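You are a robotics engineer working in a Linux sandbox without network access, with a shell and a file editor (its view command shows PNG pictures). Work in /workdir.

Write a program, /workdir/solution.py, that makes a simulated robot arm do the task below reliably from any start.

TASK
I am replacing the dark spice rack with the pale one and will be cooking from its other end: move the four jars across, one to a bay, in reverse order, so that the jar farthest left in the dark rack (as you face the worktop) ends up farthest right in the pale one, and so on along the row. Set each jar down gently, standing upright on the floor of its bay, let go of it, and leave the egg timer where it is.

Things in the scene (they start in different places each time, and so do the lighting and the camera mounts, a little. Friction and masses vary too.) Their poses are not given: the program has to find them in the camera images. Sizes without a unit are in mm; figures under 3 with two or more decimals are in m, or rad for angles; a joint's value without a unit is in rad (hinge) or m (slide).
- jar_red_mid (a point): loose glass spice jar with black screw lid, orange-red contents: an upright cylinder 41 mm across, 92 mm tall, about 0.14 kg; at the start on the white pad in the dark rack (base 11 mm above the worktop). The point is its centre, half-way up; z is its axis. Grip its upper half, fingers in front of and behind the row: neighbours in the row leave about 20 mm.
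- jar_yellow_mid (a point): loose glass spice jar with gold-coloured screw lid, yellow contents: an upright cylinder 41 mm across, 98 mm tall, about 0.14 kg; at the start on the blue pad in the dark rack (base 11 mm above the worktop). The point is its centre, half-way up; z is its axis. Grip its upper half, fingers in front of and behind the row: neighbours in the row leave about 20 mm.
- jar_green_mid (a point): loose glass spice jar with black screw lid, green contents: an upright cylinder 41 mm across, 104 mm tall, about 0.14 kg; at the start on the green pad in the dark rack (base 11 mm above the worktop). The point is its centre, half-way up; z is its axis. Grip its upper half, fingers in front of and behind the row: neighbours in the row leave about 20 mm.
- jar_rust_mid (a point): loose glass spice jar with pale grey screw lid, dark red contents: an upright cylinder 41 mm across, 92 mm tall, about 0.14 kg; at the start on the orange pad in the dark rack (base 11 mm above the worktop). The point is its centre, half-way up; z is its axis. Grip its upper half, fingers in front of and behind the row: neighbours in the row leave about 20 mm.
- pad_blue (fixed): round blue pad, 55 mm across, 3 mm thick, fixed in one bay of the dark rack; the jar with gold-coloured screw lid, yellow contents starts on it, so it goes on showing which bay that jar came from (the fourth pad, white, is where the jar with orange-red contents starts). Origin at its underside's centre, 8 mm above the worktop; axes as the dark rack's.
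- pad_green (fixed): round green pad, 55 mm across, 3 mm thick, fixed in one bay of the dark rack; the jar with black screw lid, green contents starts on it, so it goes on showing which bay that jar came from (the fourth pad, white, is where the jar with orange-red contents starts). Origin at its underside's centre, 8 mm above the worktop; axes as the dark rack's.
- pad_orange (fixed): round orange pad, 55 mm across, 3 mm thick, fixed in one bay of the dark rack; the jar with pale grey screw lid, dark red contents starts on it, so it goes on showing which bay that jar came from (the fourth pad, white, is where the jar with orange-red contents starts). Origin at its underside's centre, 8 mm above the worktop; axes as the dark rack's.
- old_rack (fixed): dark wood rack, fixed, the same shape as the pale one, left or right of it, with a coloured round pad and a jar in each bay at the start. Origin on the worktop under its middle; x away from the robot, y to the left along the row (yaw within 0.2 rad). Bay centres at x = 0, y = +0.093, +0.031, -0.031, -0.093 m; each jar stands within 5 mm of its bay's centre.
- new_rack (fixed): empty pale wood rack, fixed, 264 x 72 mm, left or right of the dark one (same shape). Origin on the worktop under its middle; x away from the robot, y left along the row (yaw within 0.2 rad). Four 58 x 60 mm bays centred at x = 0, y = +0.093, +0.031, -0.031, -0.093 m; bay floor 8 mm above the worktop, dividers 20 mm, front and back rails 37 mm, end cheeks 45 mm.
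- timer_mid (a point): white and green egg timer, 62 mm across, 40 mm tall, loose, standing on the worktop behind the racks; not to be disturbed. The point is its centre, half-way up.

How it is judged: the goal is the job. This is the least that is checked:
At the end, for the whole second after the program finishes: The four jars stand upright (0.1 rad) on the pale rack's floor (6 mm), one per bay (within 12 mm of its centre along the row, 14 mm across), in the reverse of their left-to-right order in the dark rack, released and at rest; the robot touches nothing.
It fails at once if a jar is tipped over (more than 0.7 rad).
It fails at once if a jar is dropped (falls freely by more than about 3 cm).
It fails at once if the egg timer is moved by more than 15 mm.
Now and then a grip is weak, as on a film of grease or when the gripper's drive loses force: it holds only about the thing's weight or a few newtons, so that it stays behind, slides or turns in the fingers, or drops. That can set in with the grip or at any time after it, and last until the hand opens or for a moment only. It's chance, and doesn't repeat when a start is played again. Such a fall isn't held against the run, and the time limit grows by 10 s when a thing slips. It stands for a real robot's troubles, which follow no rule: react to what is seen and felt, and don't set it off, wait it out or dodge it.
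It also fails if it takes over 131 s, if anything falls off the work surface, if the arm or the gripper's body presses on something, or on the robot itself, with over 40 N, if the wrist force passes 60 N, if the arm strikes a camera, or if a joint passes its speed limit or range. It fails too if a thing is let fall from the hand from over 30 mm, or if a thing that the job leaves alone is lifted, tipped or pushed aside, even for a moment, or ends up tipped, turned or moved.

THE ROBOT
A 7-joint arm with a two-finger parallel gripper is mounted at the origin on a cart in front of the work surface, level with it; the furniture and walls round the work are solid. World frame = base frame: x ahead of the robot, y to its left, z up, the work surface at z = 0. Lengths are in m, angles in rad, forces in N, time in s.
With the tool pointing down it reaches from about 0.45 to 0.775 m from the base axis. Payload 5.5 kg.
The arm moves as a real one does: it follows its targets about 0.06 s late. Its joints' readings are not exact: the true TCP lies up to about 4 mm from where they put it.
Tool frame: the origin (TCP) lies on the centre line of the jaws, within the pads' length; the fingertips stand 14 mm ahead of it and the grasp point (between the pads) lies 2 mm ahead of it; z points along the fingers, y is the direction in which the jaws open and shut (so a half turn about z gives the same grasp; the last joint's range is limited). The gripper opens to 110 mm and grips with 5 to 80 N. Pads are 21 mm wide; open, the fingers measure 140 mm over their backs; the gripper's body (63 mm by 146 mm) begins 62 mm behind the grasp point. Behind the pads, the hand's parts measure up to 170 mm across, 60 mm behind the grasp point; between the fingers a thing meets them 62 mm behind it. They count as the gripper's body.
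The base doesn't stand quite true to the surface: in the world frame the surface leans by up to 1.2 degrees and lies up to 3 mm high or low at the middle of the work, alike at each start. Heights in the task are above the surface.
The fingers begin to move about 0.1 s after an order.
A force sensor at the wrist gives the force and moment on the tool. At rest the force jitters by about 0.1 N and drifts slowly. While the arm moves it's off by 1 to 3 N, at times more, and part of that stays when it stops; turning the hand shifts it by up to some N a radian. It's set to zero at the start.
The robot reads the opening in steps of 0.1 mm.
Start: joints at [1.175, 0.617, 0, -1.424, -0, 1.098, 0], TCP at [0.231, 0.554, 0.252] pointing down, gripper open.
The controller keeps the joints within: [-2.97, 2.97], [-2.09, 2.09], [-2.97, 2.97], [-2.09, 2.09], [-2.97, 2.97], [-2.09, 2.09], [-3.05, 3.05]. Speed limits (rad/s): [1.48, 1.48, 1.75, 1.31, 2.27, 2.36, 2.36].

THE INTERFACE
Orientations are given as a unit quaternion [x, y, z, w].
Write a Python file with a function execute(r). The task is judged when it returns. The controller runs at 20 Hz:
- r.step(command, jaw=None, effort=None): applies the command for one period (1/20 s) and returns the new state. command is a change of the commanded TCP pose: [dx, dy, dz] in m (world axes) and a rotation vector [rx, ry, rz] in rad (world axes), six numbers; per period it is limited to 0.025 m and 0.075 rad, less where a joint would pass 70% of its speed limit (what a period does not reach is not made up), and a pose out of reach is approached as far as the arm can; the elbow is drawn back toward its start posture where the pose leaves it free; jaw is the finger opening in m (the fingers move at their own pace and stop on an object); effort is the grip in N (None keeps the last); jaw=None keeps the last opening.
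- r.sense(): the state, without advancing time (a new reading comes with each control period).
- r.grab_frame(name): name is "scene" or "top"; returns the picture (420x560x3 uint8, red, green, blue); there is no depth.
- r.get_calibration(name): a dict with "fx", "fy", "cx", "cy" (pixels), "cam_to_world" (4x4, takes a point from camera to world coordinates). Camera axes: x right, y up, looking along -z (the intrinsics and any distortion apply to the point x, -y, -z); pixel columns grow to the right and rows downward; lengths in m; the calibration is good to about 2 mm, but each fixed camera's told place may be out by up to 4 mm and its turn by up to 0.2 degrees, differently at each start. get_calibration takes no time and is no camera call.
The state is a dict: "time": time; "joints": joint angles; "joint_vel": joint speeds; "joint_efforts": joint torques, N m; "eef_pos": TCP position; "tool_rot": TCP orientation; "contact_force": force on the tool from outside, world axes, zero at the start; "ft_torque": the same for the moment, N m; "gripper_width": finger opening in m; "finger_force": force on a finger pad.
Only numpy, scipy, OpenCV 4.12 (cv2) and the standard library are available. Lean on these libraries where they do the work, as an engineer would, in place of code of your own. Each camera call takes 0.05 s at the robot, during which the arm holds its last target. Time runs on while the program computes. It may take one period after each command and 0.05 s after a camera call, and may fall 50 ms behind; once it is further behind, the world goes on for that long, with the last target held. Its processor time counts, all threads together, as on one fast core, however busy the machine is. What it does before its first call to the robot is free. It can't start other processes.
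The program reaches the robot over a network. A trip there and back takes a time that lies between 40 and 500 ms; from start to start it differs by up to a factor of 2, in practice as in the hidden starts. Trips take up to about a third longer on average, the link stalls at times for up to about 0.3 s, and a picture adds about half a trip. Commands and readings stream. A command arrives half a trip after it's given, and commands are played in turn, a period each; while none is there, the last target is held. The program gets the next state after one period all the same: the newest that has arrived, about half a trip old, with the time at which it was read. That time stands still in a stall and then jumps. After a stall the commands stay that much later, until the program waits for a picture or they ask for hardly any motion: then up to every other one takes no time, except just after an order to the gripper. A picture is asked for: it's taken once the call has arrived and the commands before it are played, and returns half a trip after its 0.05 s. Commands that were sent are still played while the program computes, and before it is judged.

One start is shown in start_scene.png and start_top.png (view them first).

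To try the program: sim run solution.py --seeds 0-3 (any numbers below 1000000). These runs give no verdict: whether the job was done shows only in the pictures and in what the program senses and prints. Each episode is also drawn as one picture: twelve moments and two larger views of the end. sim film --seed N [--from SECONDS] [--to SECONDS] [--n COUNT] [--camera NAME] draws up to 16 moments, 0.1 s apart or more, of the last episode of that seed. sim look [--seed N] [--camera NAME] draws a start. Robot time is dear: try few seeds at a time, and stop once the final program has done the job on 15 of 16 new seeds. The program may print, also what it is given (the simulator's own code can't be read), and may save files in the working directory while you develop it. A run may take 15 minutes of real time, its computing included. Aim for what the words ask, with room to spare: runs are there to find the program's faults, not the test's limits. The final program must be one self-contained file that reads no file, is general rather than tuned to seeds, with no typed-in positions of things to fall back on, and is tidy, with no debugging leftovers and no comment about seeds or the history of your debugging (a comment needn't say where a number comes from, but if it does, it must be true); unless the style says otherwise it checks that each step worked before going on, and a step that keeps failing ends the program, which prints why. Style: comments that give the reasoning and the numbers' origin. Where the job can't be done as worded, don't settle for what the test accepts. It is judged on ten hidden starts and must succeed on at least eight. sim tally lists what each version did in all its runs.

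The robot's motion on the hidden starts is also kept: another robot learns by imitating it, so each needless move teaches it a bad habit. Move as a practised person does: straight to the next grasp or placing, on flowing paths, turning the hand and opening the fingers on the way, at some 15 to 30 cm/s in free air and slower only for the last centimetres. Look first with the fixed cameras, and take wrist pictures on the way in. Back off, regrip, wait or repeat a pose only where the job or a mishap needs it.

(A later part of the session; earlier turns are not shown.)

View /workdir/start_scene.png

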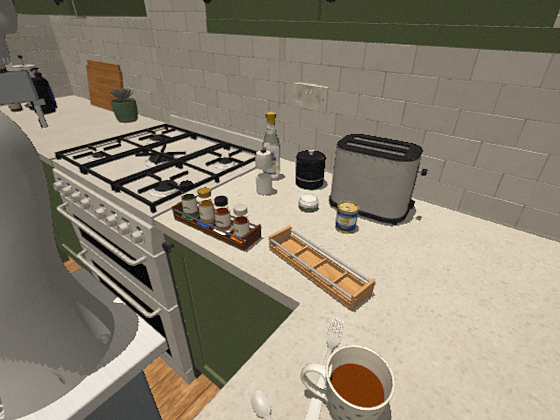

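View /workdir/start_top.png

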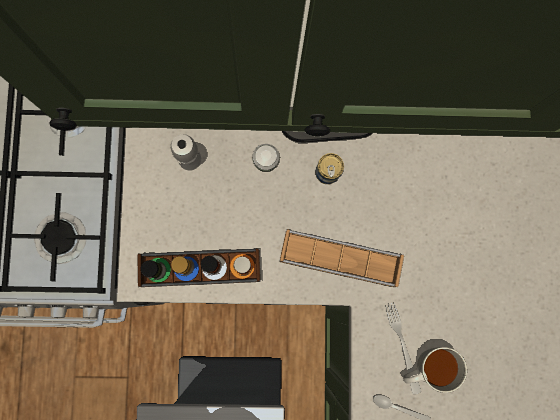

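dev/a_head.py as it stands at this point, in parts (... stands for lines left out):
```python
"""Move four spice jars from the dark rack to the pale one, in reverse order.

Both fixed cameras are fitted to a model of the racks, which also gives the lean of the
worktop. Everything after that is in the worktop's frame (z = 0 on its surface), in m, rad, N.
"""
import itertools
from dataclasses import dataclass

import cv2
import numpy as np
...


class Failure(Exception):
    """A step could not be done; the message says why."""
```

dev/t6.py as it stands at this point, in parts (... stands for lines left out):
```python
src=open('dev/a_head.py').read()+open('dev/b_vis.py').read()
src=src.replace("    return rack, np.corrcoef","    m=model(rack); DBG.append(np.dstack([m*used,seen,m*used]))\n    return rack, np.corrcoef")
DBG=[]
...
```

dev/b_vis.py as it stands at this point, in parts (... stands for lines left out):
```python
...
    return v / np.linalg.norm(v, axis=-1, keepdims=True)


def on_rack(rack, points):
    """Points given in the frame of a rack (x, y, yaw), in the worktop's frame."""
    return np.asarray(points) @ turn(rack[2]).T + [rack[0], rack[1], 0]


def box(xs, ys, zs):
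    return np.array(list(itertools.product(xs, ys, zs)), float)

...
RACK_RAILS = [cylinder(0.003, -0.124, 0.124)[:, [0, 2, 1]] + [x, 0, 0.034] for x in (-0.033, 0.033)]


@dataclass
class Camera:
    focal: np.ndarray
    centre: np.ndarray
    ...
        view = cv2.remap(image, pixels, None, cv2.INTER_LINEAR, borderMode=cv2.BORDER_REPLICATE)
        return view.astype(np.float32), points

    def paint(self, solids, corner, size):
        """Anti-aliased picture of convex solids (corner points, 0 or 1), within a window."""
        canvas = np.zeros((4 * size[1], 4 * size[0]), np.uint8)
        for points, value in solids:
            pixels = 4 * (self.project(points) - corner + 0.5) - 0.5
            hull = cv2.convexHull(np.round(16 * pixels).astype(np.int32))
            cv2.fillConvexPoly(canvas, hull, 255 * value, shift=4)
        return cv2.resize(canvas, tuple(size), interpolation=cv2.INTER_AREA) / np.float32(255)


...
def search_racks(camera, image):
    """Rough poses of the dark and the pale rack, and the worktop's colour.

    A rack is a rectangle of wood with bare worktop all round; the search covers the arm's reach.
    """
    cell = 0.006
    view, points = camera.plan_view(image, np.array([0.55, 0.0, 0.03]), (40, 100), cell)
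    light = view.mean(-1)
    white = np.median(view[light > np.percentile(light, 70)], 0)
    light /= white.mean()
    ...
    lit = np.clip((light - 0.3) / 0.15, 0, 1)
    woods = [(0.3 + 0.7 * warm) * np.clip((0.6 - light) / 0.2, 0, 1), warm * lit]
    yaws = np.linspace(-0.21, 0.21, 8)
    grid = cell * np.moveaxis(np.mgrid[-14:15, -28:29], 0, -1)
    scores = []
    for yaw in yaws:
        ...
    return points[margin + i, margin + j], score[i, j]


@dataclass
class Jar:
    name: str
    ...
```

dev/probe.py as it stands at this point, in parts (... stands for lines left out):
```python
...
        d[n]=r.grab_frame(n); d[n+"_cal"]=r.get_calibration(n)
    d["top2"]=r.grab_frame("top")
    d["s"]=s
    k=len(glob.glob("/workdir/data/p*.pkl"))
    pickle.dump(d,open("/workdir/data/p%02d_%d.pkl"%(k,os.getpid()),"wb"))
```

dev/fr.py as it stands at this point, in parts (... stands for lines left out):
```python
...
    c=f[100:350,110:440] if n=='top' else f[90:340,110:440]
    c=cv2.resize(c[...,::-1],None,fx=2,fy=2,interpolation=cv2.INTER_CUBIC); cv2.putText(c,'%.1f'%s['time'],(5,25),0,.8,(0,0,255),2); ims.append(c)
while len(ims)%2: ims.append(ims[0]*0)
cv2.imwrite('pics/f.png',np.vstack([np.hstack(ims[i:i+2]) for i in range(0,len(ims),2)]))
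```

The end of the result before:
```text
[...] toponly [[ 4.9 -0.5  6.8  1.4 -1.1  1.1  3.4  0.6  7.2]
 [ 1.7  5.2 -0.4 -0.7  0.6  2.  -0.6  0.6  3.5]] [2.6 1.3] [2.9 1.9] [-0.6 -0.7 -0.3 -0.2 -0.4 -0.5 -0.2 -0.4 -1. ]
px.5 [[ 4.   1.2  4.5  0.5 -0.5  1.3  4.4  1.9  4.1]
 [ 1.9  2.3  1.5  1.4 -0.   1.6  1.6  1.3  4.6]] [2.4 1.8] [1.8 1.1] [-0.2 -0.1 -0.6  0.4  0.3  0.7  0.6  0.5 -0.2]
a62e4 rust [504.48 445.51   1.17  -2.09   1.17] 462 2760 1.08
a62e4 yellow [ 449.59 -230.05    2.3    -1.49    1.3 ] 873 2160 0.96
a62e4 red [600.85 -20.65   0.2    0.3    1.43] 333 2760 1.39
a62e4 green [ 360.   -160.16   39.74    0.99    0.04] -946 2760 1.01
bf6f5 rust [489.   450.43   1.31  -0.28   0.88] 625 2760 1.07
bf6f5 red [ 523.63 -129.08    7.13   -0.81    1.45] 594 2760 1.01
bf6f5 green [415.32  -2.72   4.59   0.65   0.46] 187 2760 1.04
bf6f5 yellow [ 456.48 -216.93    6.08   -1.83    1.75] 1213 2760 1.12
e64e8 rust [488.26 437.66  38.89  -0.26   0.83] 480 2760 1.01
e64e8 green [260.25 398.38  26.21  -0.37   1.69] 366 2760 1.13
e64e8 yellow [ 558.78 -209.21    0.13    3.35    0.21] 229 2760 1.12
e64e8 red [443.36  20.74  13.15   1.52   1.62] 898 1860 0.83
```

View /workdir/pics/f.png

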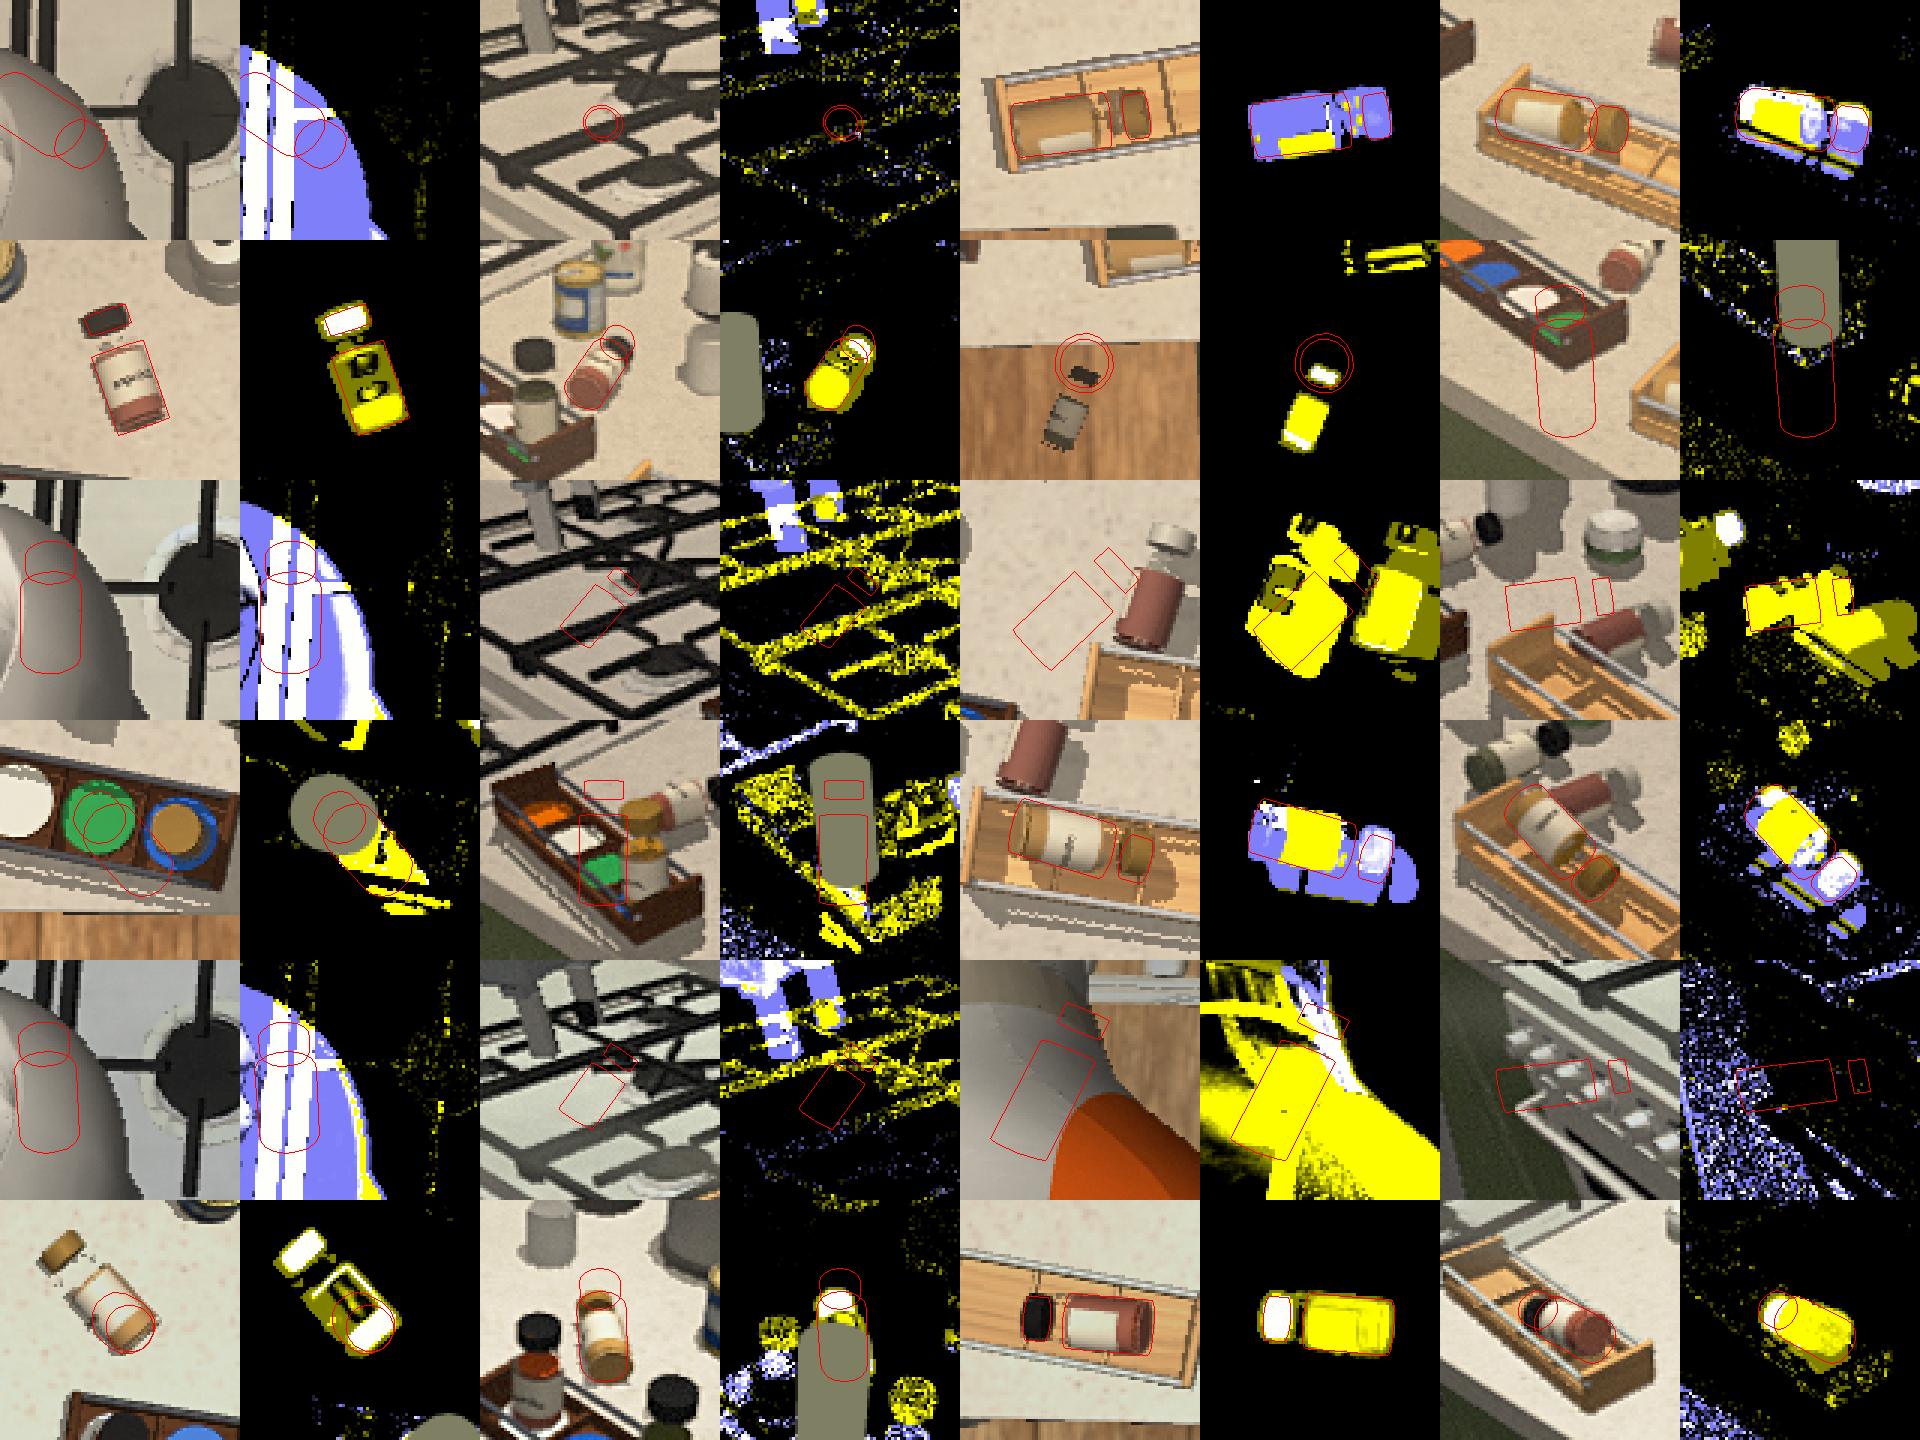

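```bash
cd /workdir; cat > dev/a_head.py <<'E'
"""Move four spice jars from the dark rack to the pale one, in reverse order.

A model of the racks is fitted to both fixed cameras, which also gives the worktop's lean.
Each jar is gripped from above, carried low behind the row, set down by feel and checked in
a picture. A jar that slips out is looked for, stood up if it has fallen over, and taken again.

Positions are in the worktop's frame (z = 0 on its surface), in m; angles in rad, forces in N.
"""
import itertools
from collections import deque
from dataclasses import dataclass

import cv2
import numpy as np
from scipy.interpolate import CubicHermiteSpline
from scipy.optimize import differential_evolution, least_squares, linear_sum_assignment
from scipy.spatial import KDTree
from scipy.spatial.transform import Rotation

# From the task.
PERIOD = 0.05
BAY_Y = (0.093, 0.031, -0.031, -0.093)
BAY_FLOOR, PAD_TOP, RAIL_TOP = 0.008, 0.011, 0.037
JAR_RADIUS = 0.0205
JAR_HEIGHT = {"red": 0.092, "yellow": 0.098, "green": 0.104, "rust": 0.092}
FINGERTIP = 0.014  # ahead of the TCP

LID_RADIUS = 0.0165  # measured in the top camera's pictures
RIM_SEEN = 0.48  # find_lid scores about 0.6 to 0.9 on a lid and under 0.4 elsewhere

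FREE_SPEED, CARRY_SPEED, TOUCH_SPEED = 0.28, 0.25, 0.02
ACCELERATION = 0.7  # 7 % of gravity: asks little more of a grip than the jar's weight does
JAW_OPEN = 0.070  # 14 mm to spare on each side of a jar
GRIP, FIRM_GRIP = 15, 35
# The arm is stiff (some 45 N/mm) and a touch is felt 0.2 s late, so the give has to come from
# the fingers: with the least grip the jar slides in them at about 10 N.
LIGHT_GRIP = 5
GRIP_DEPTH = 0.034  # below a jar's top: on its upper half, with the fingertips above the rails
TOUCH_ZONE = 0.008  # twice the usual error in a floor's height
TRAVEL_HEIGHT = 0.155  # of the empty hand's TCP: fingertips 26 mm above the tallest jar
# Heights of a carried jar's base. The first clears the rails even if the jar slides as far as
# the fingers can hold it; the second clears the other jars.
CARRY_LOW, CARRY_HIGH = 0.080, 0.132
# The wall cupboards begin 0.46 m up, 0.64 m ahead of the robot and 0.57 m to its right (measured
# in the pictures). The wrist, 0.27 m above the TCP, is at that height when the hand travels.
ROOM_AHEAD, ROOM_RIGHT = 0.55, -0.45
TRIES = 4  # per jar

UP = np.array([0.0, 0.0, 1.0])


class Failure(Exception):
    """A step could not be done; the message says why."""


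E
python3 - <<'E'
s=open('dev/b_vis.py').read()
s=s.replace('''def on_rack(''','''def at_height(point, z):
    return np.array([point[0], point[1], z])


def apart(a, b):
    """Distance as seen from above."""
    return np.linalg.norm(a[..., :2] - b[..., :2], axis=-1)


def on_rack(''',1)
s=s.replace('''def box(xs''','''def over_rack(rack, points, margin):
    local = (points[..., :2] - rack[:2]) @ turn(rack[2])[:2, :2]
    return (np.abs(local) < np.array([0.036, 0.132]) + margin).all(-1)


def box(xs''',1)
s=s.replace('''    def paint(self''','''    def reach_view(self, image):
        """Plan view, in 6 mm cells at the racks' height, of all that the arm can reach ahead."""
        return self.plan_view(image, np.array([0.55, 0.0, 0.03]), (40, 110), 0.006)

    def outline(self, points, corner=0, scale=1):
        """Convex hull of points in the picture, in sixteenths of a pixel, for cv2 to fill."""
        pixels = scale * (self.project(points) - corner + 0.5) - 0.5
        return cv2.convexHull(np.round(16 * pixels).astype(np.int32))

    def paint(self''',1)
s=s.replace('''            pixels = 4 * (self.project(points) - corner + 0.5) - 0.5
            hull = cv2.convexHull(np.round(16 * pixels).astype(np.int32))
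            cv2.fillConvexPoly(canvas, hull, 255 * value, shift=4)
''','''            cv2.fillConvexPoly(canvas, self.outline(points, corner, 4), 255 * value, shift=4)
''')
s=s.replace('''    cell = 0.006
    view, points = camera.plan_view(image, np.array([0.55, 0.0, 0.03]), (40, 100), cell)
''','''    view, points = camera.reach_view(image)
''').replace("grid = cell * np.moveaxis(np.mgrid[-14:15, -28:29], 0, -1)","grid = points[:29, :57, :2] - points[14, 28, :2]")
s=s.replace("A rack is a rectangle of wood with bare worktop all round; the search covers the arm's reach.","A rack is a rectangle of wood with bare worktop, lit or in shadow, all round it.")
s=s[:s.index("@dataclass\nclass Jar")]
s+='''@dataclass(eq=False)
class Jar:
    name: str
    start: np.ndarray  # where the centre of its underside was at first
    goal: np.ndarray  # where that belongs
    base: np.ndarray  # where that was last known to be
    axis: np.ndarray  # from base to lid; None while the jar is lost
    aimed: np.ndarray = None  # where the TCP let go of it in its bay, until a picture has shown it
    done: bool = False
    tries: int = 0

    @property
    def height(self):
        return JAR_HEIGHT[self.name]

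    @property
    def standing(self):
        return self.axis is not None and self.axis[2] > np.cos(0.2)


def evidence(now, before, white, name):
    """Per pixel, for and against: is this the body, is it the lid, of a jar that wasn't there?"""
    now, before = (cv2.GaussianBlur(im.astype(np.float32), (0, 0), 0.6) for im in (now, before))
    change = np.log((now + 20) / (before + 20))
    changed = np.clip((np.abs(change).max(-1) - 0.025) / 0.04, 0, 1)
    light, warm = now.mean(-1) / white.mean(), warmth(now) - warmth(white)
    # A shadow that comes or goes changes the light by 1.15 to 2.2 times and hardly the hue.
    factor = np.exp(np.abs(change.mean(-1)))
    shadow = (factor > 1.15) & (factor < 2.2) & (np.ptp(change, axis=-1) < 0.15)
    body = np.where(shadow, 0, 2 * changed - 1)
    black = (light < 0.4) & (warm < 0.2)
    lid = {"yellow": (warm > 0.25) & (light < 0.85), "rust": (abs(warm) < 0.2) & (light > 0.35)}
    return body, np.where(lid.get(name, black), 2.5 * changed - 1, -1)


class Scene:
    """Where everything is. Made from one picture by each camera, and kept up to date after."""

    def __init__(self, r):
        self.r = r
        self.first_pictures = self.pictures()
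        told = [Camera.from_calibration(r.get_calibration(name)) for name in ("top", "scene")]
        self.cameras, top_picture = told, self.first_pictures[0]
        racks, self.white = search_racks(told[0], top_picture)
        # The second pass repeats the fit with the racks standing on the lean found in the first.
        for blurs in ((2, 2, 1.2, 1), (0.7, 0.7)):
            fits = []
            for camera, image in zip(self.cameras, self.first_pictures):
                racks, matches = zip(*[fit_rack(camera, image, rack, filled, blurs)
                                       for rack, filled in zip(racks, (True, False))])
                if not min(matches) > 0.5:
                    raise Failure("the racks could not be made out in both pictures")
                fits.append(racks)
            racks, self.cameras, self.worktop = reconcile(told, self.cameras, fits)
        self.top = self.cameras[0]
        self.dark, self.pale = self.racks = racks
        self.jars = []
        for y, name in zip(BAY_Y, name_jars(self.top, top_picture, self.dark, self.white)):
            lid = JAR_HEIGHT[name] * UP
            seen, rim = find_lid(self.top, top_picture, on_rack(self.dark, [0, y, PAD_TOP]) + lid, 0.009)
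            if rim < 0.35:  # lower than RIM_SEEN, since the task says that a jar is there
                raise Failure(f"the {name} jar's lid could not be made out")
            self.jars.append(Jar(name, seen - lid, on_rack(self.pale, [0, -y, BAY_FLOOR]), seen - lid, UP))

    def pictures(self):
        return [self.r.grab_frame(name) for name in ("top", "scene")]

    def rack_under(self, point, margin=0.0):
        return next((rack for rack in self.racks if over_rack(rack, point, margin)), None)

    def others(self, jar):
        """Bases of the other jars."""
        return np.array([other.base for other in self.jars if other is not jar])

    def spot(self, top_picture, jar, near):
        """Look for a jar standing near a place; if it is there, note exactly where."""
        lid, rim = find_lid(self.top, top_picture, near + jar.height * UP, 0.014)
        if rim > RIM_SEEN:
            jar.base, jar.axis = lid - jar.height * UP, UP
        return rim > RIM_SEEN

    def locate(self, pictures, jar):
        """Find a jar in any pose, by what has changed since the first pictures."""
        moved = [other for other in self.jars if other.done and other is not jar]
        explained = [(cylinder(0.026, 0, j.height + 0.005) + place, 1)
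                     for j in moved for place in (j.start, j.base)]
        explained.append((cylinder(0.026, 0, jar.height + 0.005) + jar.start, 1))
        maps = []
        for camera, now, before in zip(self.cameras, pictures, self.first_pictures):
            new = 1 - camera.paint(explained, 0, now.shape[1::-1])
            maps.append([new * m for m in evidence(now, before, self.white, jar.name)])
        half = jar.height / 2
        # The neck between body and lid is clear glass, and shows which end is which.
        parts = [cylinder(JAR_RADIUS, -half, half - 0.029), cylinder(LID_RADIUS, half - 0.014, half)]

        def pose(values):
            x, y, lowest, heading, tilt = values
            if self.rack_under(values, 0.02) is None:  # on the bare worktop it stands or lies flat
                lowest, tilt = 0, np.pi / 2 * (tilt > 0.5)
            z = lowest + half * abs(np.cos(tilt)) + JAR_RADIUS * np.sin(tilt)
            return np.array([x, y, z]), Rotation.from_euler("yz", [tilt, heading]).as_matrix()

        def misfit(values):
            centre, rot = pose(values)
            total = 0
            for camera, pair in zip(self.cameras, maps):
                drawn = np.zeros(pair[0].shape, np.uint8)
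                for part, weights in zip(parts, pair):
                    hull = camera.outline(part @ rot.T + centre)
                    u, v, width, height = cv2.boundingRect(np.maximum(hull // 16, 0))
                    window = np.s_[v:v + height + 1, u:u + width + 1]
                    fresh = drawn[window] == 0
                    cv2.fillConvexPoly(drawn, hull, 1, shift=4)
                    total -= (weights[window] * drawn[window])[fresh].sum()
            return total

        view, points = self.top.reach_view(maps[0][0].astype(np.float32))
        x, y, _ = points.reshape(-1, 3)[cv2.GaussianBlur(np.maximum(view, 0), (0, 0), 3).argmax()]
        bounds = [(x - 0.04, x + 0.04), (y - 0.04, y + 0.04), (0, 0.04), (-3.6, 3.6), (0, 2.1)]
        best = differential_evolution(misfit, bounds, "rand1bin", 60, 10, recombination=0.9, polish=False, rng=0)
        if best.fun > -200:  # a jar covers about 1000 pixels of the two pictures
            raise Failure(f"the {jar.name} jar slipped out and is nowhere to be seen on the worktop")
        centre, rot = pose(best.x)
        jar.base, jar.axis = centre - half * rot[:, 2], rot[:, 2]
        if jar.standing:
            self.spot(pictures[0], jar, centre + half * jar.axis - jar.height * UP)

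    def obstacles(self, jar):
        """Outlines, as trees of points, of all that stands about, and of that less the racks."""
        view, points = self.top.reach_view(self.first_pictures[0])
        edges = points[cv2.Canny(view.astype(np.uint8), 90, 200) > 0][:, :2]
        # The margin takes in the racks' own shadows.
        things = edges[~(over_rack(self.dark, edges, 0.035) | over_rack(self.pale, edges, 0.035))]
        jars = (self.others(jar)[:, None] + cylinder(JAR_RADIUS, 0, 0)).reshape(-1, 3)
        tall = np.concatenate([things, jars[:, :2]])
        racks = points[over_rack(self.dark, points, 0) | over_rack(self.pale, points, 0)]
        return KDTree(np.concatenate([tall, racks[:, :2]])), KDTree(tall)

    def room_to_stand_up(self, jar):
        """The freest place on the worktop to lay a jar, and the heading to give its lid there.

        The hand will lean that way. Headings are sideways to the arm, which keeps the wrist
        within reach and away from its straight, singular posture.
        """
        everything, tall = self.obstacles(jar)
        places = box(np.arange(0.45, ROOM_AHEAD + 0.051, 0.01), np.arange(ROOM_RIGHT, 0.3, 0.015), [0])
        places = places[np.abs(np.linalg.norm(places, axis=1) - 0.61) < 0.11]
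        bearings = np.arctan2(places[:, 1], places[:, 0])
        headings = (bearings[:, None] + [-1.9, -1.57, -1.25, 1.25, 1.57, 1.9]).ravel()
        places = np.repeat(places, 6, axis=0)
        ways = np.stack([np.cos(headings), np.sin(headings)], 1)
        # Discs (distance along the heading, radius) that cover jar and fingers, body and wrist.
        discs = [(everything, -0.045, 0.025), (everything, 0, 0.045), (tall, 0, 0.085),
                 (tall, 0.07, 0.08), (tall, 0.13, 0.08), (tall, 0.19, 0.07)]
        room = np.min([tree.query(places[:, :2] + along * ways)[0] - radius
                       for tree, along, radius in discs], 0)
        best = (np.minimum(room, 0.03) - 0.02 * apart(places, jar.base)).argmax()
        if room[best] < 0:
            raise Failure(f"there is no room to stand the {jar.name} jar up")
        return places[best], headings[best]


'''
open('dev/b_vis.py','w').write(s)

s=open('dev/c_arm.py').read()
s=s[:s.index("def timed(")]
s+='''def timed(path, speed, end_speed):
    """Share of a path done against time, as a spline, within the limits of acceleration."""
    ds = np.linalg.norm(np.diff(path, axis=0), axis=1).mean() + 1e-9
    bend = np.linalg.norm(np.diff(path, 2, axis=0), axis=1) / ds ** 2
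    limit = np.r_[0, np.minimum(speed ** 2, 1.5 * ACCELERATION / (bend + 1e-9)), end_speed ** 2]
    index = np.arange(len(path))
    if end_speed:  # heading for a touch, which is felt late: always keep 0.3 s from the end
        limit = np.minimum(limit, (end_speed + ds * index[::-1] / 0.3) ** 2)
    v = np.sqrt((limit + 2 * ACCELERATION * ds * np.abs(index - index[:, None])).min(1))
    times = np.r_[0, np.cumsum(2 * ds / (v[:-1] + v[1:]))]
    return CubicHermiteSpline(times, index / index[-1], v / (ds * index[-1]))


def ease(share):
    return share * share * (3 - 2 * share)


def hand_rotation(yaw, tilt):
    """Jaws opening along the heading yaw; the hand leans by tilt towards yaw - 90 degrees."""
    return Rotation.from_euler("xyz", [np.pi, tilt, yaw - np.pi / 2])


def free_yaw(point):
    """The yaw at which the last joint is in the middle of its range, with the TCP at a point."""
    return np.arctan2(point[1], point[0]) + np.pi / 2


def wrapped(angle, middle):
    return middle + (angle - middle + np.pi) % (2 * np.pi) - np.pi


def above(point, z):
    """Waypoints from a point up to height z, drawing back first if it is under the cupboards."""
    beyond = point[0] - ROOM_AHEAD
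    if beyond <= 0:
        return [at_height(point, z)]
    lowered = max(min(z, TRAVEL_HEIGHT) - 1.5 * beyond, point[2] + 0.02, 0.07)
    return [at_height(point, lowered), np.array([ROOM_AHEAD - 0.01, point[1], z])]


class Arm:
    """Keeps the commanded pose of the hand, in the worktop's frame, and the latest reading."""

    def __init__(self, r, worktop):
        self.r = r
        self.lean, self.origin = Rotation.from_matrix(worktop[0]), worktop[1]
        self.state, self.fresh = r.sense(), True
        self.forces = deque([self.state["contact_force"]] * 2, maxlen=20)
        self.take_sensed_pose()
        jaws = self.rot.apply([0, 1, 0])
        self.angles = np.array([wrapped(np.arctan2(jaws[1], jaws[0]), free_yaw(self.pos)), 0])

    def take_sensed_pose(self):
        self.pos = self.lean.inv().apply(self.state["eef_pos"] - self.origin)
        self.rot = self.lean.inv() * Rotation.from_quat(self.state["tool_rot"])

    def step(self, pos=None, rot=None, jaw=None, effort=None):
        pos = self.pos if pos is None else pos
        rot = self.rot if rot is None else rot
        change = self.lean.apply([pos - self.pos, (rot * self.rot.inv()).as_rotvec()])
        state = self.r.step(change.ravel(), jaw=jaw, effort=effort)
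        self.fresh = state["time"] > self.state["time"]  # not so while the link stalls
        if self.fresh:
            self.forces.append(state["contact_force"])
        self.state, self.pos, self.rot = state, pos, rot

    def wait(self, done, seconds):
        """Hold still until done() or the time is up; returns done()."""
        for _ in range(round(seconds / PERIOD)):
            if done():
                break
            self.step()
        return done()

    def settle(self):
        """Let the arm come to rest, and go on from where it really is."""
        since = self.state["time"]
        self.wait(lambda: self.state["time"] > since + 0.35
                  and np.abs(self.state["joint_vel"]).max() < 0.01, 2)
        self.take_sensed_pose()

    def pushes(self):
        """The last two forces, less the median of the last second, which takes out the drift."""
        return np.array(self.forces)[-2:] - np.median(self.forces, axis=0)

    def blocked(self):
        """A force that lasts. A stall of the link jerks the hand by 10 N, but for one reading."""
        before, now = self.pushes()
        return min(np.linalg.norm(now), before @ unit(now + 1e-9)) > 8

    def holding(self):
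        return abs(self.state["gripper_width"] - 2 * JAR_RADIUS) < 0.006

    def jaw_yaw(self, heading, point):
        """Of the yaws that open the jaws along a heading, the nearest that the wrist allows."""
        yaws = heading + np.pi * np.arange(-3, 4)
        yaws = yaws[np.abs(yaws - free_yaw(point)) < 2.8]
        return yaws[np.abs(yaws - self.angles[0]).argmin()]

    def follow(self, points, radii, speed, angles=None, jaw=None, end_speed=0.0, stop=None):
        """Flow through the points, turning to angles (yaw, tilt). False if stop() cut it short.

        stop() may also set self.effort, to change the grip on the way.
        """
        path = rounded([self.pos, *points], radii)
        profile = timed(path, speed, end_speed)
        first = self.angles
        swing = np.zeros(2) if angles is None else angles - first
        # Take longer if the yaw would pass 1 rad/s or the tilt 0.6 rad/s.
        steepest = 99 * np.diff(ease(profile(np.linspace(0, profile.x[-1], 100)))).max()
        duration = max(profile.x[-1], *(steepest * np.abs(swing) / [1.0, 0.6]))
        shares = profile(np.linspace(0, profile.x[-1], int(duration / PERIOD) + 2)[1:])
        askew = (self.rot * hand_rotation(*first).inv()).as_rotvec()  # fades out on the way
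        self.effort = None
        for share in shares:
            pos = np.array([np.interp(share, np.linspace(0, 1, len(path)), axis) for axis in path.T])
            velocity = pos - self.pos
            self.angles = first + swing * ease(share)
            rot = Rotation.from_rotvec(askew * (1 - ease(share))) * hand_rotation(*self.angles)
            self.step(pos, rot, jaw, self.effort)
            if stop and stop():
                for fraction in (0.6, 0.3):
                    self.step(self.pos + fraction * velocity)
                self.settle()
                return False
        return True

    def travel(self, target, angles, jaw=None, height=TRAVEL_HEIGHT, **options):
        """Up, across above the jars, and down to a target, in one flowing move."""
        rise = above(self.pos, height) if self.pos[2] < height - 0.01 else []
        fall = above(target, height)[::-1] if target[2] < height - 0.01 else []
        a, b = [self.pos, *rise][-1], [*fall, target][0]
        # A straight line may cut closer to the robot's base than the elbow can fold: bow it out.
        line = np.linspace(a, b, 30)
        nearest = line[apart(line, np.zeros(3)).argmin()]
        lack = 0.44 - np.linalg.norm(nearest[:2])
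        bow = [nearest + 2 * lack * unit(at_height(nearest, 0))] if lack > 0.015 else []
        radii = [0.04] * len(rise) + [0.4] * len(bow) + [0.04] * len(fall)
        return self.follow([*rise, *bow, *fall, target], radii, FREE_SPEED, angles, jaw, **options)

    def feel_down(self, lowest, speed, effort=None):
        """Sink until something bears the hand or the TCP is at its lowest; True on a touch."""
        since = self.state["time"]
        while self.pushes()[1][2] < 3:
            if self.pos[2] <= lowest or self.state["time"] > since + 8:
                return False
            self.step(self.pos - speed * PERIOD * self.fresh * UP, effort=effort)  # never blind
        return True

    def start_closing(self):
        """Close gradually: left to themselves, the fingers would hit the jar at 0.2 m/s."""
        for jaw in [*np.linspace(0.062, 0.038, 5), 0.0]:
            self.step(jaw=jaw, effort=GRIP)

    def gripped(self):
        return self.wait(lambda: self.holding() and self.state["finger_force"] > 0.9 * GRIP, 0.8)

    def release(self):
        self.step(jaw=JAW_OPEN)
        if not self.wait(lambda: self.state["gripper_width"] > 0.05, 2):
            raise Failure("the fingers do not open")


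'''
open('dev/c_arm.py','w').write(s)
E
cat > dev/d_job.py <<'E'
# ---------------------------------------------------------------- the job

class Job:
    def __init__(self, r):
        self.r = r
        self.scene = Scene(r)
        self.arm = Arm(r, self.scene.worktop)
        self.home = self.arm.pos, self.arm.angles
        self.misses = []  # where placed jars were seen, less where the TCP let go of them

    def run(self):
        # Farthest first: each jar then has a free way into its bay.
        jars = sorted(self.scene.jars, key=lambda jar: -apart(jar.start, jar.goal))
        while waiting := [jar for jar in jars if not jar.done]:
            jar = min(waiting, key=lambda jar: jar.standing)  # a lost or fallen one comes first
            if jar.axis is None:
                self.find(jar)
                continue
            jar.tries += 1
            if jar.tries > TRIES:
                raise Failure(f"the {jar.name} jar is not in its bay after {TRIES} tries")
            if (jar.standing or self.stand_up(jar)) and self.pick(jar):
                self.carry(jar)
            if all(jar.done for jar in jars):
                self.step_aside(np.sign(self.scene.dark[1] - self.scene.pale[1]))
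                self.check_placed(jars)

    def miss(self):
        """By how much the cameras and the arm disagree, as far as the placed jars have shown."""
        return np.clip(np.median(self.misses, 0), -0.006, 0.006) if self.misses else np.zeros(3)

    def step_aside(self, side):
        """Rise and move far enough along the worktop to uncover this place for the top camera."""
        arm = self.arm
        y = max(arm.pos[1] + 0.2 * side, ROOM_RIGHT)
        arm.travel(np.array([np.clip(arm.pos[0], 0.45, 0.5), y, TRAVEL_HEIGHT]), None, JAW_OPEN)

    def check_placed(self, jars):
        """See that jars stand in their bays; any that doesn't is to be done again."""
        picture = self.r.grab_frame("top")
        for jar in jars:
            if not self.scene.spot(picture, jar, jar.goal):
                jar.axis = None
            off = np.abs((jar.base - jar.goal) @ turn(self.scene.pale[2])).max()
            jar.done = jar.standing and off < 0.0105  # the bay's walls leave it 9.5 mm at most
            if not jar.done:
                print(f"the {jar.name} jar is not standing properly in its bay")
            elif jar.aimed is not None:
                self.misses.append(at_height(jar.base - jar.aimed, 0))
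            jar.aimed = None
        return all(jar.done for jar in jars)

    def pick(self, jar):
        arm, scene = self.arm, self.scene
        # Only the miss along the jaws is the arm's: along the row a jar stays as it was gripped.
        target = jar.base - self.miss() * [1, 0, 0]
        target[2] = max(jar.base[2], BAY_FLOOR) + jar.height - GRIP_DEPTH
        rack = scene.rack_under(jar.base)
        if apart(arm.pos, target) < 0.012 and arm.pos[2] < target[2] + GRIP_DEPTH:
            reached = arm.follow([target], [], FREE_SPEED, (arm.angles[0], 0))  # already round it
        else:
            if rack is not None:
                heading = rack[2]
            else:  # fingers to either side of the line to the nearest jar
                away = min(scene.others(jar) - jar.base, key=np.linalg.norm)
                heading = np.arctan2(away[1], away[0]) + np.pi / 2
            reached = arm.travel(target, (arm.jaw_yaw(heading, target), 0), JAW_OPEN, stop=arm.blocked)
        if reached:
            arm.start_closing()
            # While the fingers close, the jar placed before is checked, unless the arm hides it.
            unseen = [j for j in scene.jars if j.aimed is not None and apart(j.goal, arm.pos) > 0.16]
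            if unseen and not self.check_placed(unseen):
                jar.tries -= 1
                arm.release()
                return False
            if arm.gripped():
                return True
        print(f"no proper hold on the {jar.name} jar")
        arm.release()
        if not (reached and arm.holding()):
            jar.axis = None
        return False

    def route(self, jar, start, end):
        """Waypoints for the TCP with a jar: straight, or behind the jars in the way, or over them.

        Behind them it passes low over bare worktop, where a slip does the least harm.
        """
        hang = end[2] - BAY_FLOOR
        others = self.scene.others(jar)
        *rise, a = above(start, CARRY_LOW + hang)
        b = at_height(end, CARRY_LOW + hang)
        between = sorted((base for base in others if (base[1] - a[1]) * (base[1] - b[1]) < 0),
                         key=lambda base: abs(base[1] - a[1]))
        routes = [[a, b]]
        if between:
            back = 0.06 * turn(self.scene.dark[2])[0:3, 0]
            bends = [at_height(point + back, a[2]) for point in (a, between[-1])]
            routes += [[a, *bends, b]]
        for points in routes:
            path = rounded(points, [0.06] * (len(points) - 2))
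            if apart(path[:, None], others).min() > 0.05 and path[:, 0].max() <= ROOM_AHEAD:
                return rise + points
        return [*above(start, CARRY_HIGH + hang), at_height(end, CARRY_HIGH + hang)]

    def carry(self, jar):
        """Take the gripped jar to its bay, set it down and let go."""
        arm = self.arm
        start = arm.pos
        end = at_height(jar.goal - self.miss(), BAY_FLOOR + start[2] - jar.base[2])
        angles = arm.jaw_yaw(self.scene.pale[2], end), 0
        weak = False

        def trouble():
            nonlocal weak
            weak = weak or arm.state["finger_force"] < 0.85 * GRIP
            # Squeeze a failing grip, but not on the way down, where the grip limits the bump.
            arm.effort = FIRM_GRIP if weak and apart(arm.pos, end) > 0.015 else GRIP
            return not arm.holding() or arm.blocked() or (weak and apart(arm.pos, start) < 0.003)

        points = self.route(jar, start, end)
        for _ in range(TRIES):
            # The first corner is tight: a jar that stays behind is out of the fingers before it.
            radii = [0.022] + [0.06] * (len(points) - 2) + [0.028]
            arrived = arm.follow([*points, end + TOUCH_ZONE * UP], radii, CARRY_SPEED, angles,
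                                 end_speed=TOUCH_SPEED, stop=trouble)
            if not arm.holding():
                return self.lose(jar)
            if arrived or (apart(arm.pos, end) < 0.004 and arm.pos[2] < end[2] + 0.05):
                break  # stopped early above the bay's floor, it has slid and stands on it already
            if weak and apart(arm.pos, start) < 0.012:
                print(f"weak grip on the {jar.name} jar: putting it back to take it afresh")
                arm.follow([start + TOUCH_ZONE * UP], [], 0.06, end_speed=TOUCH_SPEED, stop=arm.blocked)
                return self.set_down(jar, start)
            print(f"the {jar.name} jar met something on the way: going higher")
            z = CARRY_HIGH + end[2] - BAY_FLOOR
            points = [*above(arm.pos, z), at_height(end, z)]
            arm.forces.extend([arm.state["contact_force"]] * 20)  # this push is known now
        else:
            raise Failure(f"the way to the {jar.name} jar's bay is blocked")
        if self.set_down(jar, end):
            jar.base, jar.aimed, jar.done = jar.goal, end, True

    def set_down(self, jar, target, speed=TOUCH_SPEED):
        """Lower the jar until it is borne, and let go. False if it was lost first.

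        A weak grip feels no touch: the jar just slides in it while the hand sinks a little farther.
        """
        arm = self.arm
        if arm.state["contact_force"][2] < 12:  # not pressed down already
            arm.feel_down(target[2] - TOUCH_ZONE, speed, LIGHT_GRIP)
        if not arm.holding():
            return self.lose(jar)
        arm.release()
        return True

    # Mishaps.

    def lose(self, jar):
        print(f"the {jar.name} jar slipped out of the fingers")
        jar.axis = None
        return False

    def find(self, jar):
        """Look for a lost jar: first standing where it last stood or belongs, then everywhere."""
        arm, scene = self.arm, self.scene
        near = [place for place in (jar.base, jar.goal) if apart(arm.pos, place) < 0.08]
        if near:
            self.step_aside(1)
            picture = self.r.grab_frame("top")
        if not any(scene.spot(picture, jar, place) for place in near):
            arm.travel(*self.home, JAW_OPEN)  # out of view, and casting the same shadow as at first
            arm.settle()
            pictures = scene.pictures()
            for other in scene.jars:
                if other is jar or other.standing:
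                    if not scene.spot(pictures[0], other, other.base):
                        other.axis, other.done = None, False
            if jar.axis is None:
                scene.locate(pictures, jar)
        jar.done = jar.standing and apart(jar.base, jar.goal) < 0.007

    def stand_up(self, jar):
        """Stand a fallen jar on the worktop, leaving the open hand round it.

        A hand that took it straight from above would have to lie level to do that. So the jar is
        laid in a free place, gripped again with the hand at 45 degrees, and given a half turn.
        """
        print(f"standing the {jar.name} jar up")
        arm = self.arm
        place, heading = self.scene.room_to_stand_up(jar)
        along = self.grip_fallen(jar)
        if along is None:
            return self.lose(jar)
        # The hand leans by `side` times its tilt towards the lid; `slant` is the jar's own tilt.
        side = np.sign(jar.axis @ turn(arm.angles[0] - np.pi / 2)[:, 0])
        slant = np.arccos(jar.axis[2])
        in_hand = arm.rot.inv().apply(jar.base - arm.pos)
        yaw = wrapped(heading + side * np.pi / 2, free_yaw(place))
        way = turn(heading)[:, 0]
        height = 0.19 if slant < 1 else 0.165

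        def put(base, angles, height):
            target = base - hand_rotation(*angles).apply(in_hand)
            if height:
                arrived = arm.travel(target + 0.03 * UP, angles, height=height, stop=lambda: not arm.holding())
            else:
                arrived = arm.follow([at_height(target, 0.09)], [], 0.15, angles)
            arm.settle()
            if not (arrived and arm.holding()):
                return self.lose(jar)
            arm.follow([target + 0.012 * UP], [], 0.1, angles, end_speed=TOUCH_SPEED / 2, stop=arm.blocked)
            return self.set_down(jar, target, TOUCH_SPEED / 2)

        if slant > 0.9:
            grip_point = place + JAR_RADIUS * UP
            base = grip_point - (jar.height - GRIP_DEPTH) * way
            if not put(base, (yaw, side * (np.pi / 2 - slant)), height):
                return False
            # 5 mm above the jar's axis, the tilted fingertips clear the worktop by 8 mm.
            arm.follow([grip_point + 0.012 * UP, grip_point + 0.005 * UP], [0.005], 0.1, (yaw, side * np.pi / 4))
            arm.start_closing()
            if not arm.gripped():
                arm.release()
                return self.lose(jar)
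            in_hand = arm.rot.inv().apply(base - arm.pos)
            arm.follow([at_height(arm.pos, 0.09)], [], 0.15)
            slant, height = np.pi / 4, 0
        if not put(place, (wrapped(yaw + np.pi, free_yaw(place)), -side * slant), height):
            return False
        jar.base, jar.axis = place, UP
        return True

    def grip_fallen(self, jar):
        """Grip a fallen jar from straight above, where the hand has the most room."""
        arm, scene = self.arm, self.scene
        heading = np.arctan2(jar.axis[1], jar.axis[0]) + np.pi / 2
        footprint = box((-0.073, -0.036, 0, 0.036, 0.073), (-0.032, 0, 0.032), [0]) @ turn(heading).T
        tall = scene.obstacles(jar)[1]
        points = jar.base + (jar.height / 2 + np.array([[0], [0.012], [-0.012], [0.025], [-0.025]])) * jar.axis
        # Beyond this the forearm would come up against the cupboards.
        room = np.array([min(tall.query((point + footprint)[:, :2])[0].min(),
                             ROOM_AHEAD + 0.09 - point[0], 0.02) for point in points])
        if room.max() < 0.006:
            raise Failure(f"the {jar.name} jar lies where the hand has no room to take it")
        on_a_rack = scene.rack_under(points[0], 0.02) is not None
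        point = points[(room + on_a_rack * points[:, 2]).argmax()]  # its raised end, on a rack
        target = at_height(point, point[2] + 0.004)
        safe = at_height(target, max(target[2], on_a_rack * (RAIL_TOP + FINGERTIP + 0.007)))
        if not arm.travel(safe, (arm.jaw_yaw(heading, safe), 0), JAW_OPEN, stop=arm.blocked):
            return None
        arm.settle()
        if arm.feel_down(target[2], 0.003):  # the fingertips have met the rails
            arm.step(arm.pos + 0.0015 * UP)
        arm.start_closing()
        if arm.gripped():
            return point
        arm.release()
        return None


def execute(r):
    try:
        Job(r).run()
        print("all four jars stand in the pale rack, in reverse order")
    except Failure as reason:
        print(f"stopped: {reason}")
E
cat > dev/build.sh <<'E'
cd /workdir; cat dev/a_head.py dev/b_vis.py dev/c_arm.py dev/d_job.py > solution.py
cat solution.py dev/trace.py dev/logw.py > dev/run.py
cat solution.py dev/trace.py dev/fault.py dev/logw.py > dev/runf.py
E
cat > dev/trace.py <<'E'

# ---- dev tracing
np.set_printoptions(precision=1,suppress=True)
def _wrap(cls,name,fn):
    o=getattr(cls,name)
    def w(self,*a,**k):
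        out=o(self,*a,**k); fn(self,out,*a); return out
    setattr(cls,name,w)
_T=lambda s:"%.1fs"%s.r.sense()["time"]
_wrap(Job,"set_down",lambda s,o,j,t,*a:print("  ",_T(s),"set",j.name,o,"dz %.1f"%((s.arm.pos-t)[2]*1000),"maxF %.1f"%max(f[2] for f in s.arm.forces)))
_wrap(Job,"check_placed",lambda s,o,js:print("  ",_T(s),"seen",[(j.name,((j.base-j.goal)@turn(s.scene.pale[2]))[:2]*1000) for j in js]))
_wrap(Job,"find",lambda s,o,j:print("  ",_T(s),"found",j.name,j.base*1000,j.axis*100,j.done))
_wrap(Scene,"room_to_stand_up",lambda s,o,j:print("  ",_T(s),"spot",o[0]*1000,round(o[1],2)))
E
touch dev/fault.py; sh dev/build.sh
cat > dev/t10.py <<'E'
import pickle,glob,time
exec(open('solution.py').read())
np.set_printoptions(precision=2,suppress=True,linewidth=200)
class R:
    def __init__(s,d): s.d=d
    def grab_frame(s,n): return s.d[n]
    def get_calibration(s,n): return s.d[n+'_cal']
ims=[]
for f in sorted(glob.glob('data/p*.pkl')):
    d=pickle.load(open(f,'rb')); S=Scene(R(d)); jars=sorted(S.jars,key=lambda j:-apart(j.start,j.goal)); o=[]
    im=d['top'][...,::-1].copy(); px=lambda p:tuple(S.top.project(at_height(p,.03)).astype(int))
    for p in S.obstacles(jars[0])[1].data: cv2.circle(im,px(p),1,(0,0,255),-1)
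    J=Job.__new__(Job); J.scene=S
    for j in jars:
        h=(j.height-GRIP_DEPTH)*UP; pts=J.route(j,j.base+h,j.goal+h); o.append('over' if pts[0][2]>.17 else len(pts))
        try: p,hd=S.room_to_stand_up(j); cv2.arrowedLine(im,px(p),px(p+.15*turn(hd)[:,0]),(255,0,0),1); o.append('ok')
        except Failure: o.append('NONE')
        j.base=j.goal
    print(o); ims.append(im[110:380,60:560])
cv2.imwrite('pics/f.png',np.vstack([np.hstack(ims[i:i+4]) for i in range(0,16,4)]))
E
python3 dev/t10.py
```

View /workdir/pics/f.png

```text
[4, 'ok', 4, 'ok', 4, 'ok', 2, 'ok']
[4, 'ok', 4, 'ok', 4, 'ok', 2, 'ok']
[4, 'ok', 4, 'ok', 4, 'ok', 2, 'ok']
[4, 'ok', 4, 'ok', 4, 'ok', 2, 'ok']
[4, 'ok', 4, 'ok', 4, 'ok', 2, 'ok']
[4, 'ok', 4, 'ok', 4, 'ok', 2, 'ok']
[4, 'ok', 4, 'ok', 4, 'ok', 2, 'ok']
[4, 'ok', 4, 'ok', 4, 'ok', 2, 'ok']
[4, 'ok', 4, 'ok', 4, 'ok', 2, 'ok']
[4, 'ok', 4, 'ok', 4, 'ok', 2, 'ok']
['over', 'ok', 4, 'ok', 4, 'ok', 2, 'ok']
[4, 'ok', 4, 'ok', 4, 'ok', 2, 'ok']
[4, 'ok', 4, 'ok', 4, 'ok', 2, 'ok']
[4, 'ok', 4, 'ok', 4, 'ok', 2, 'ok']
[4, 'ok', 4, 'ok', 4, 'ok', 2, 'ok']
[4, 'ok', 4, 'ok', 4, 'ok', 2, 'ok']
```

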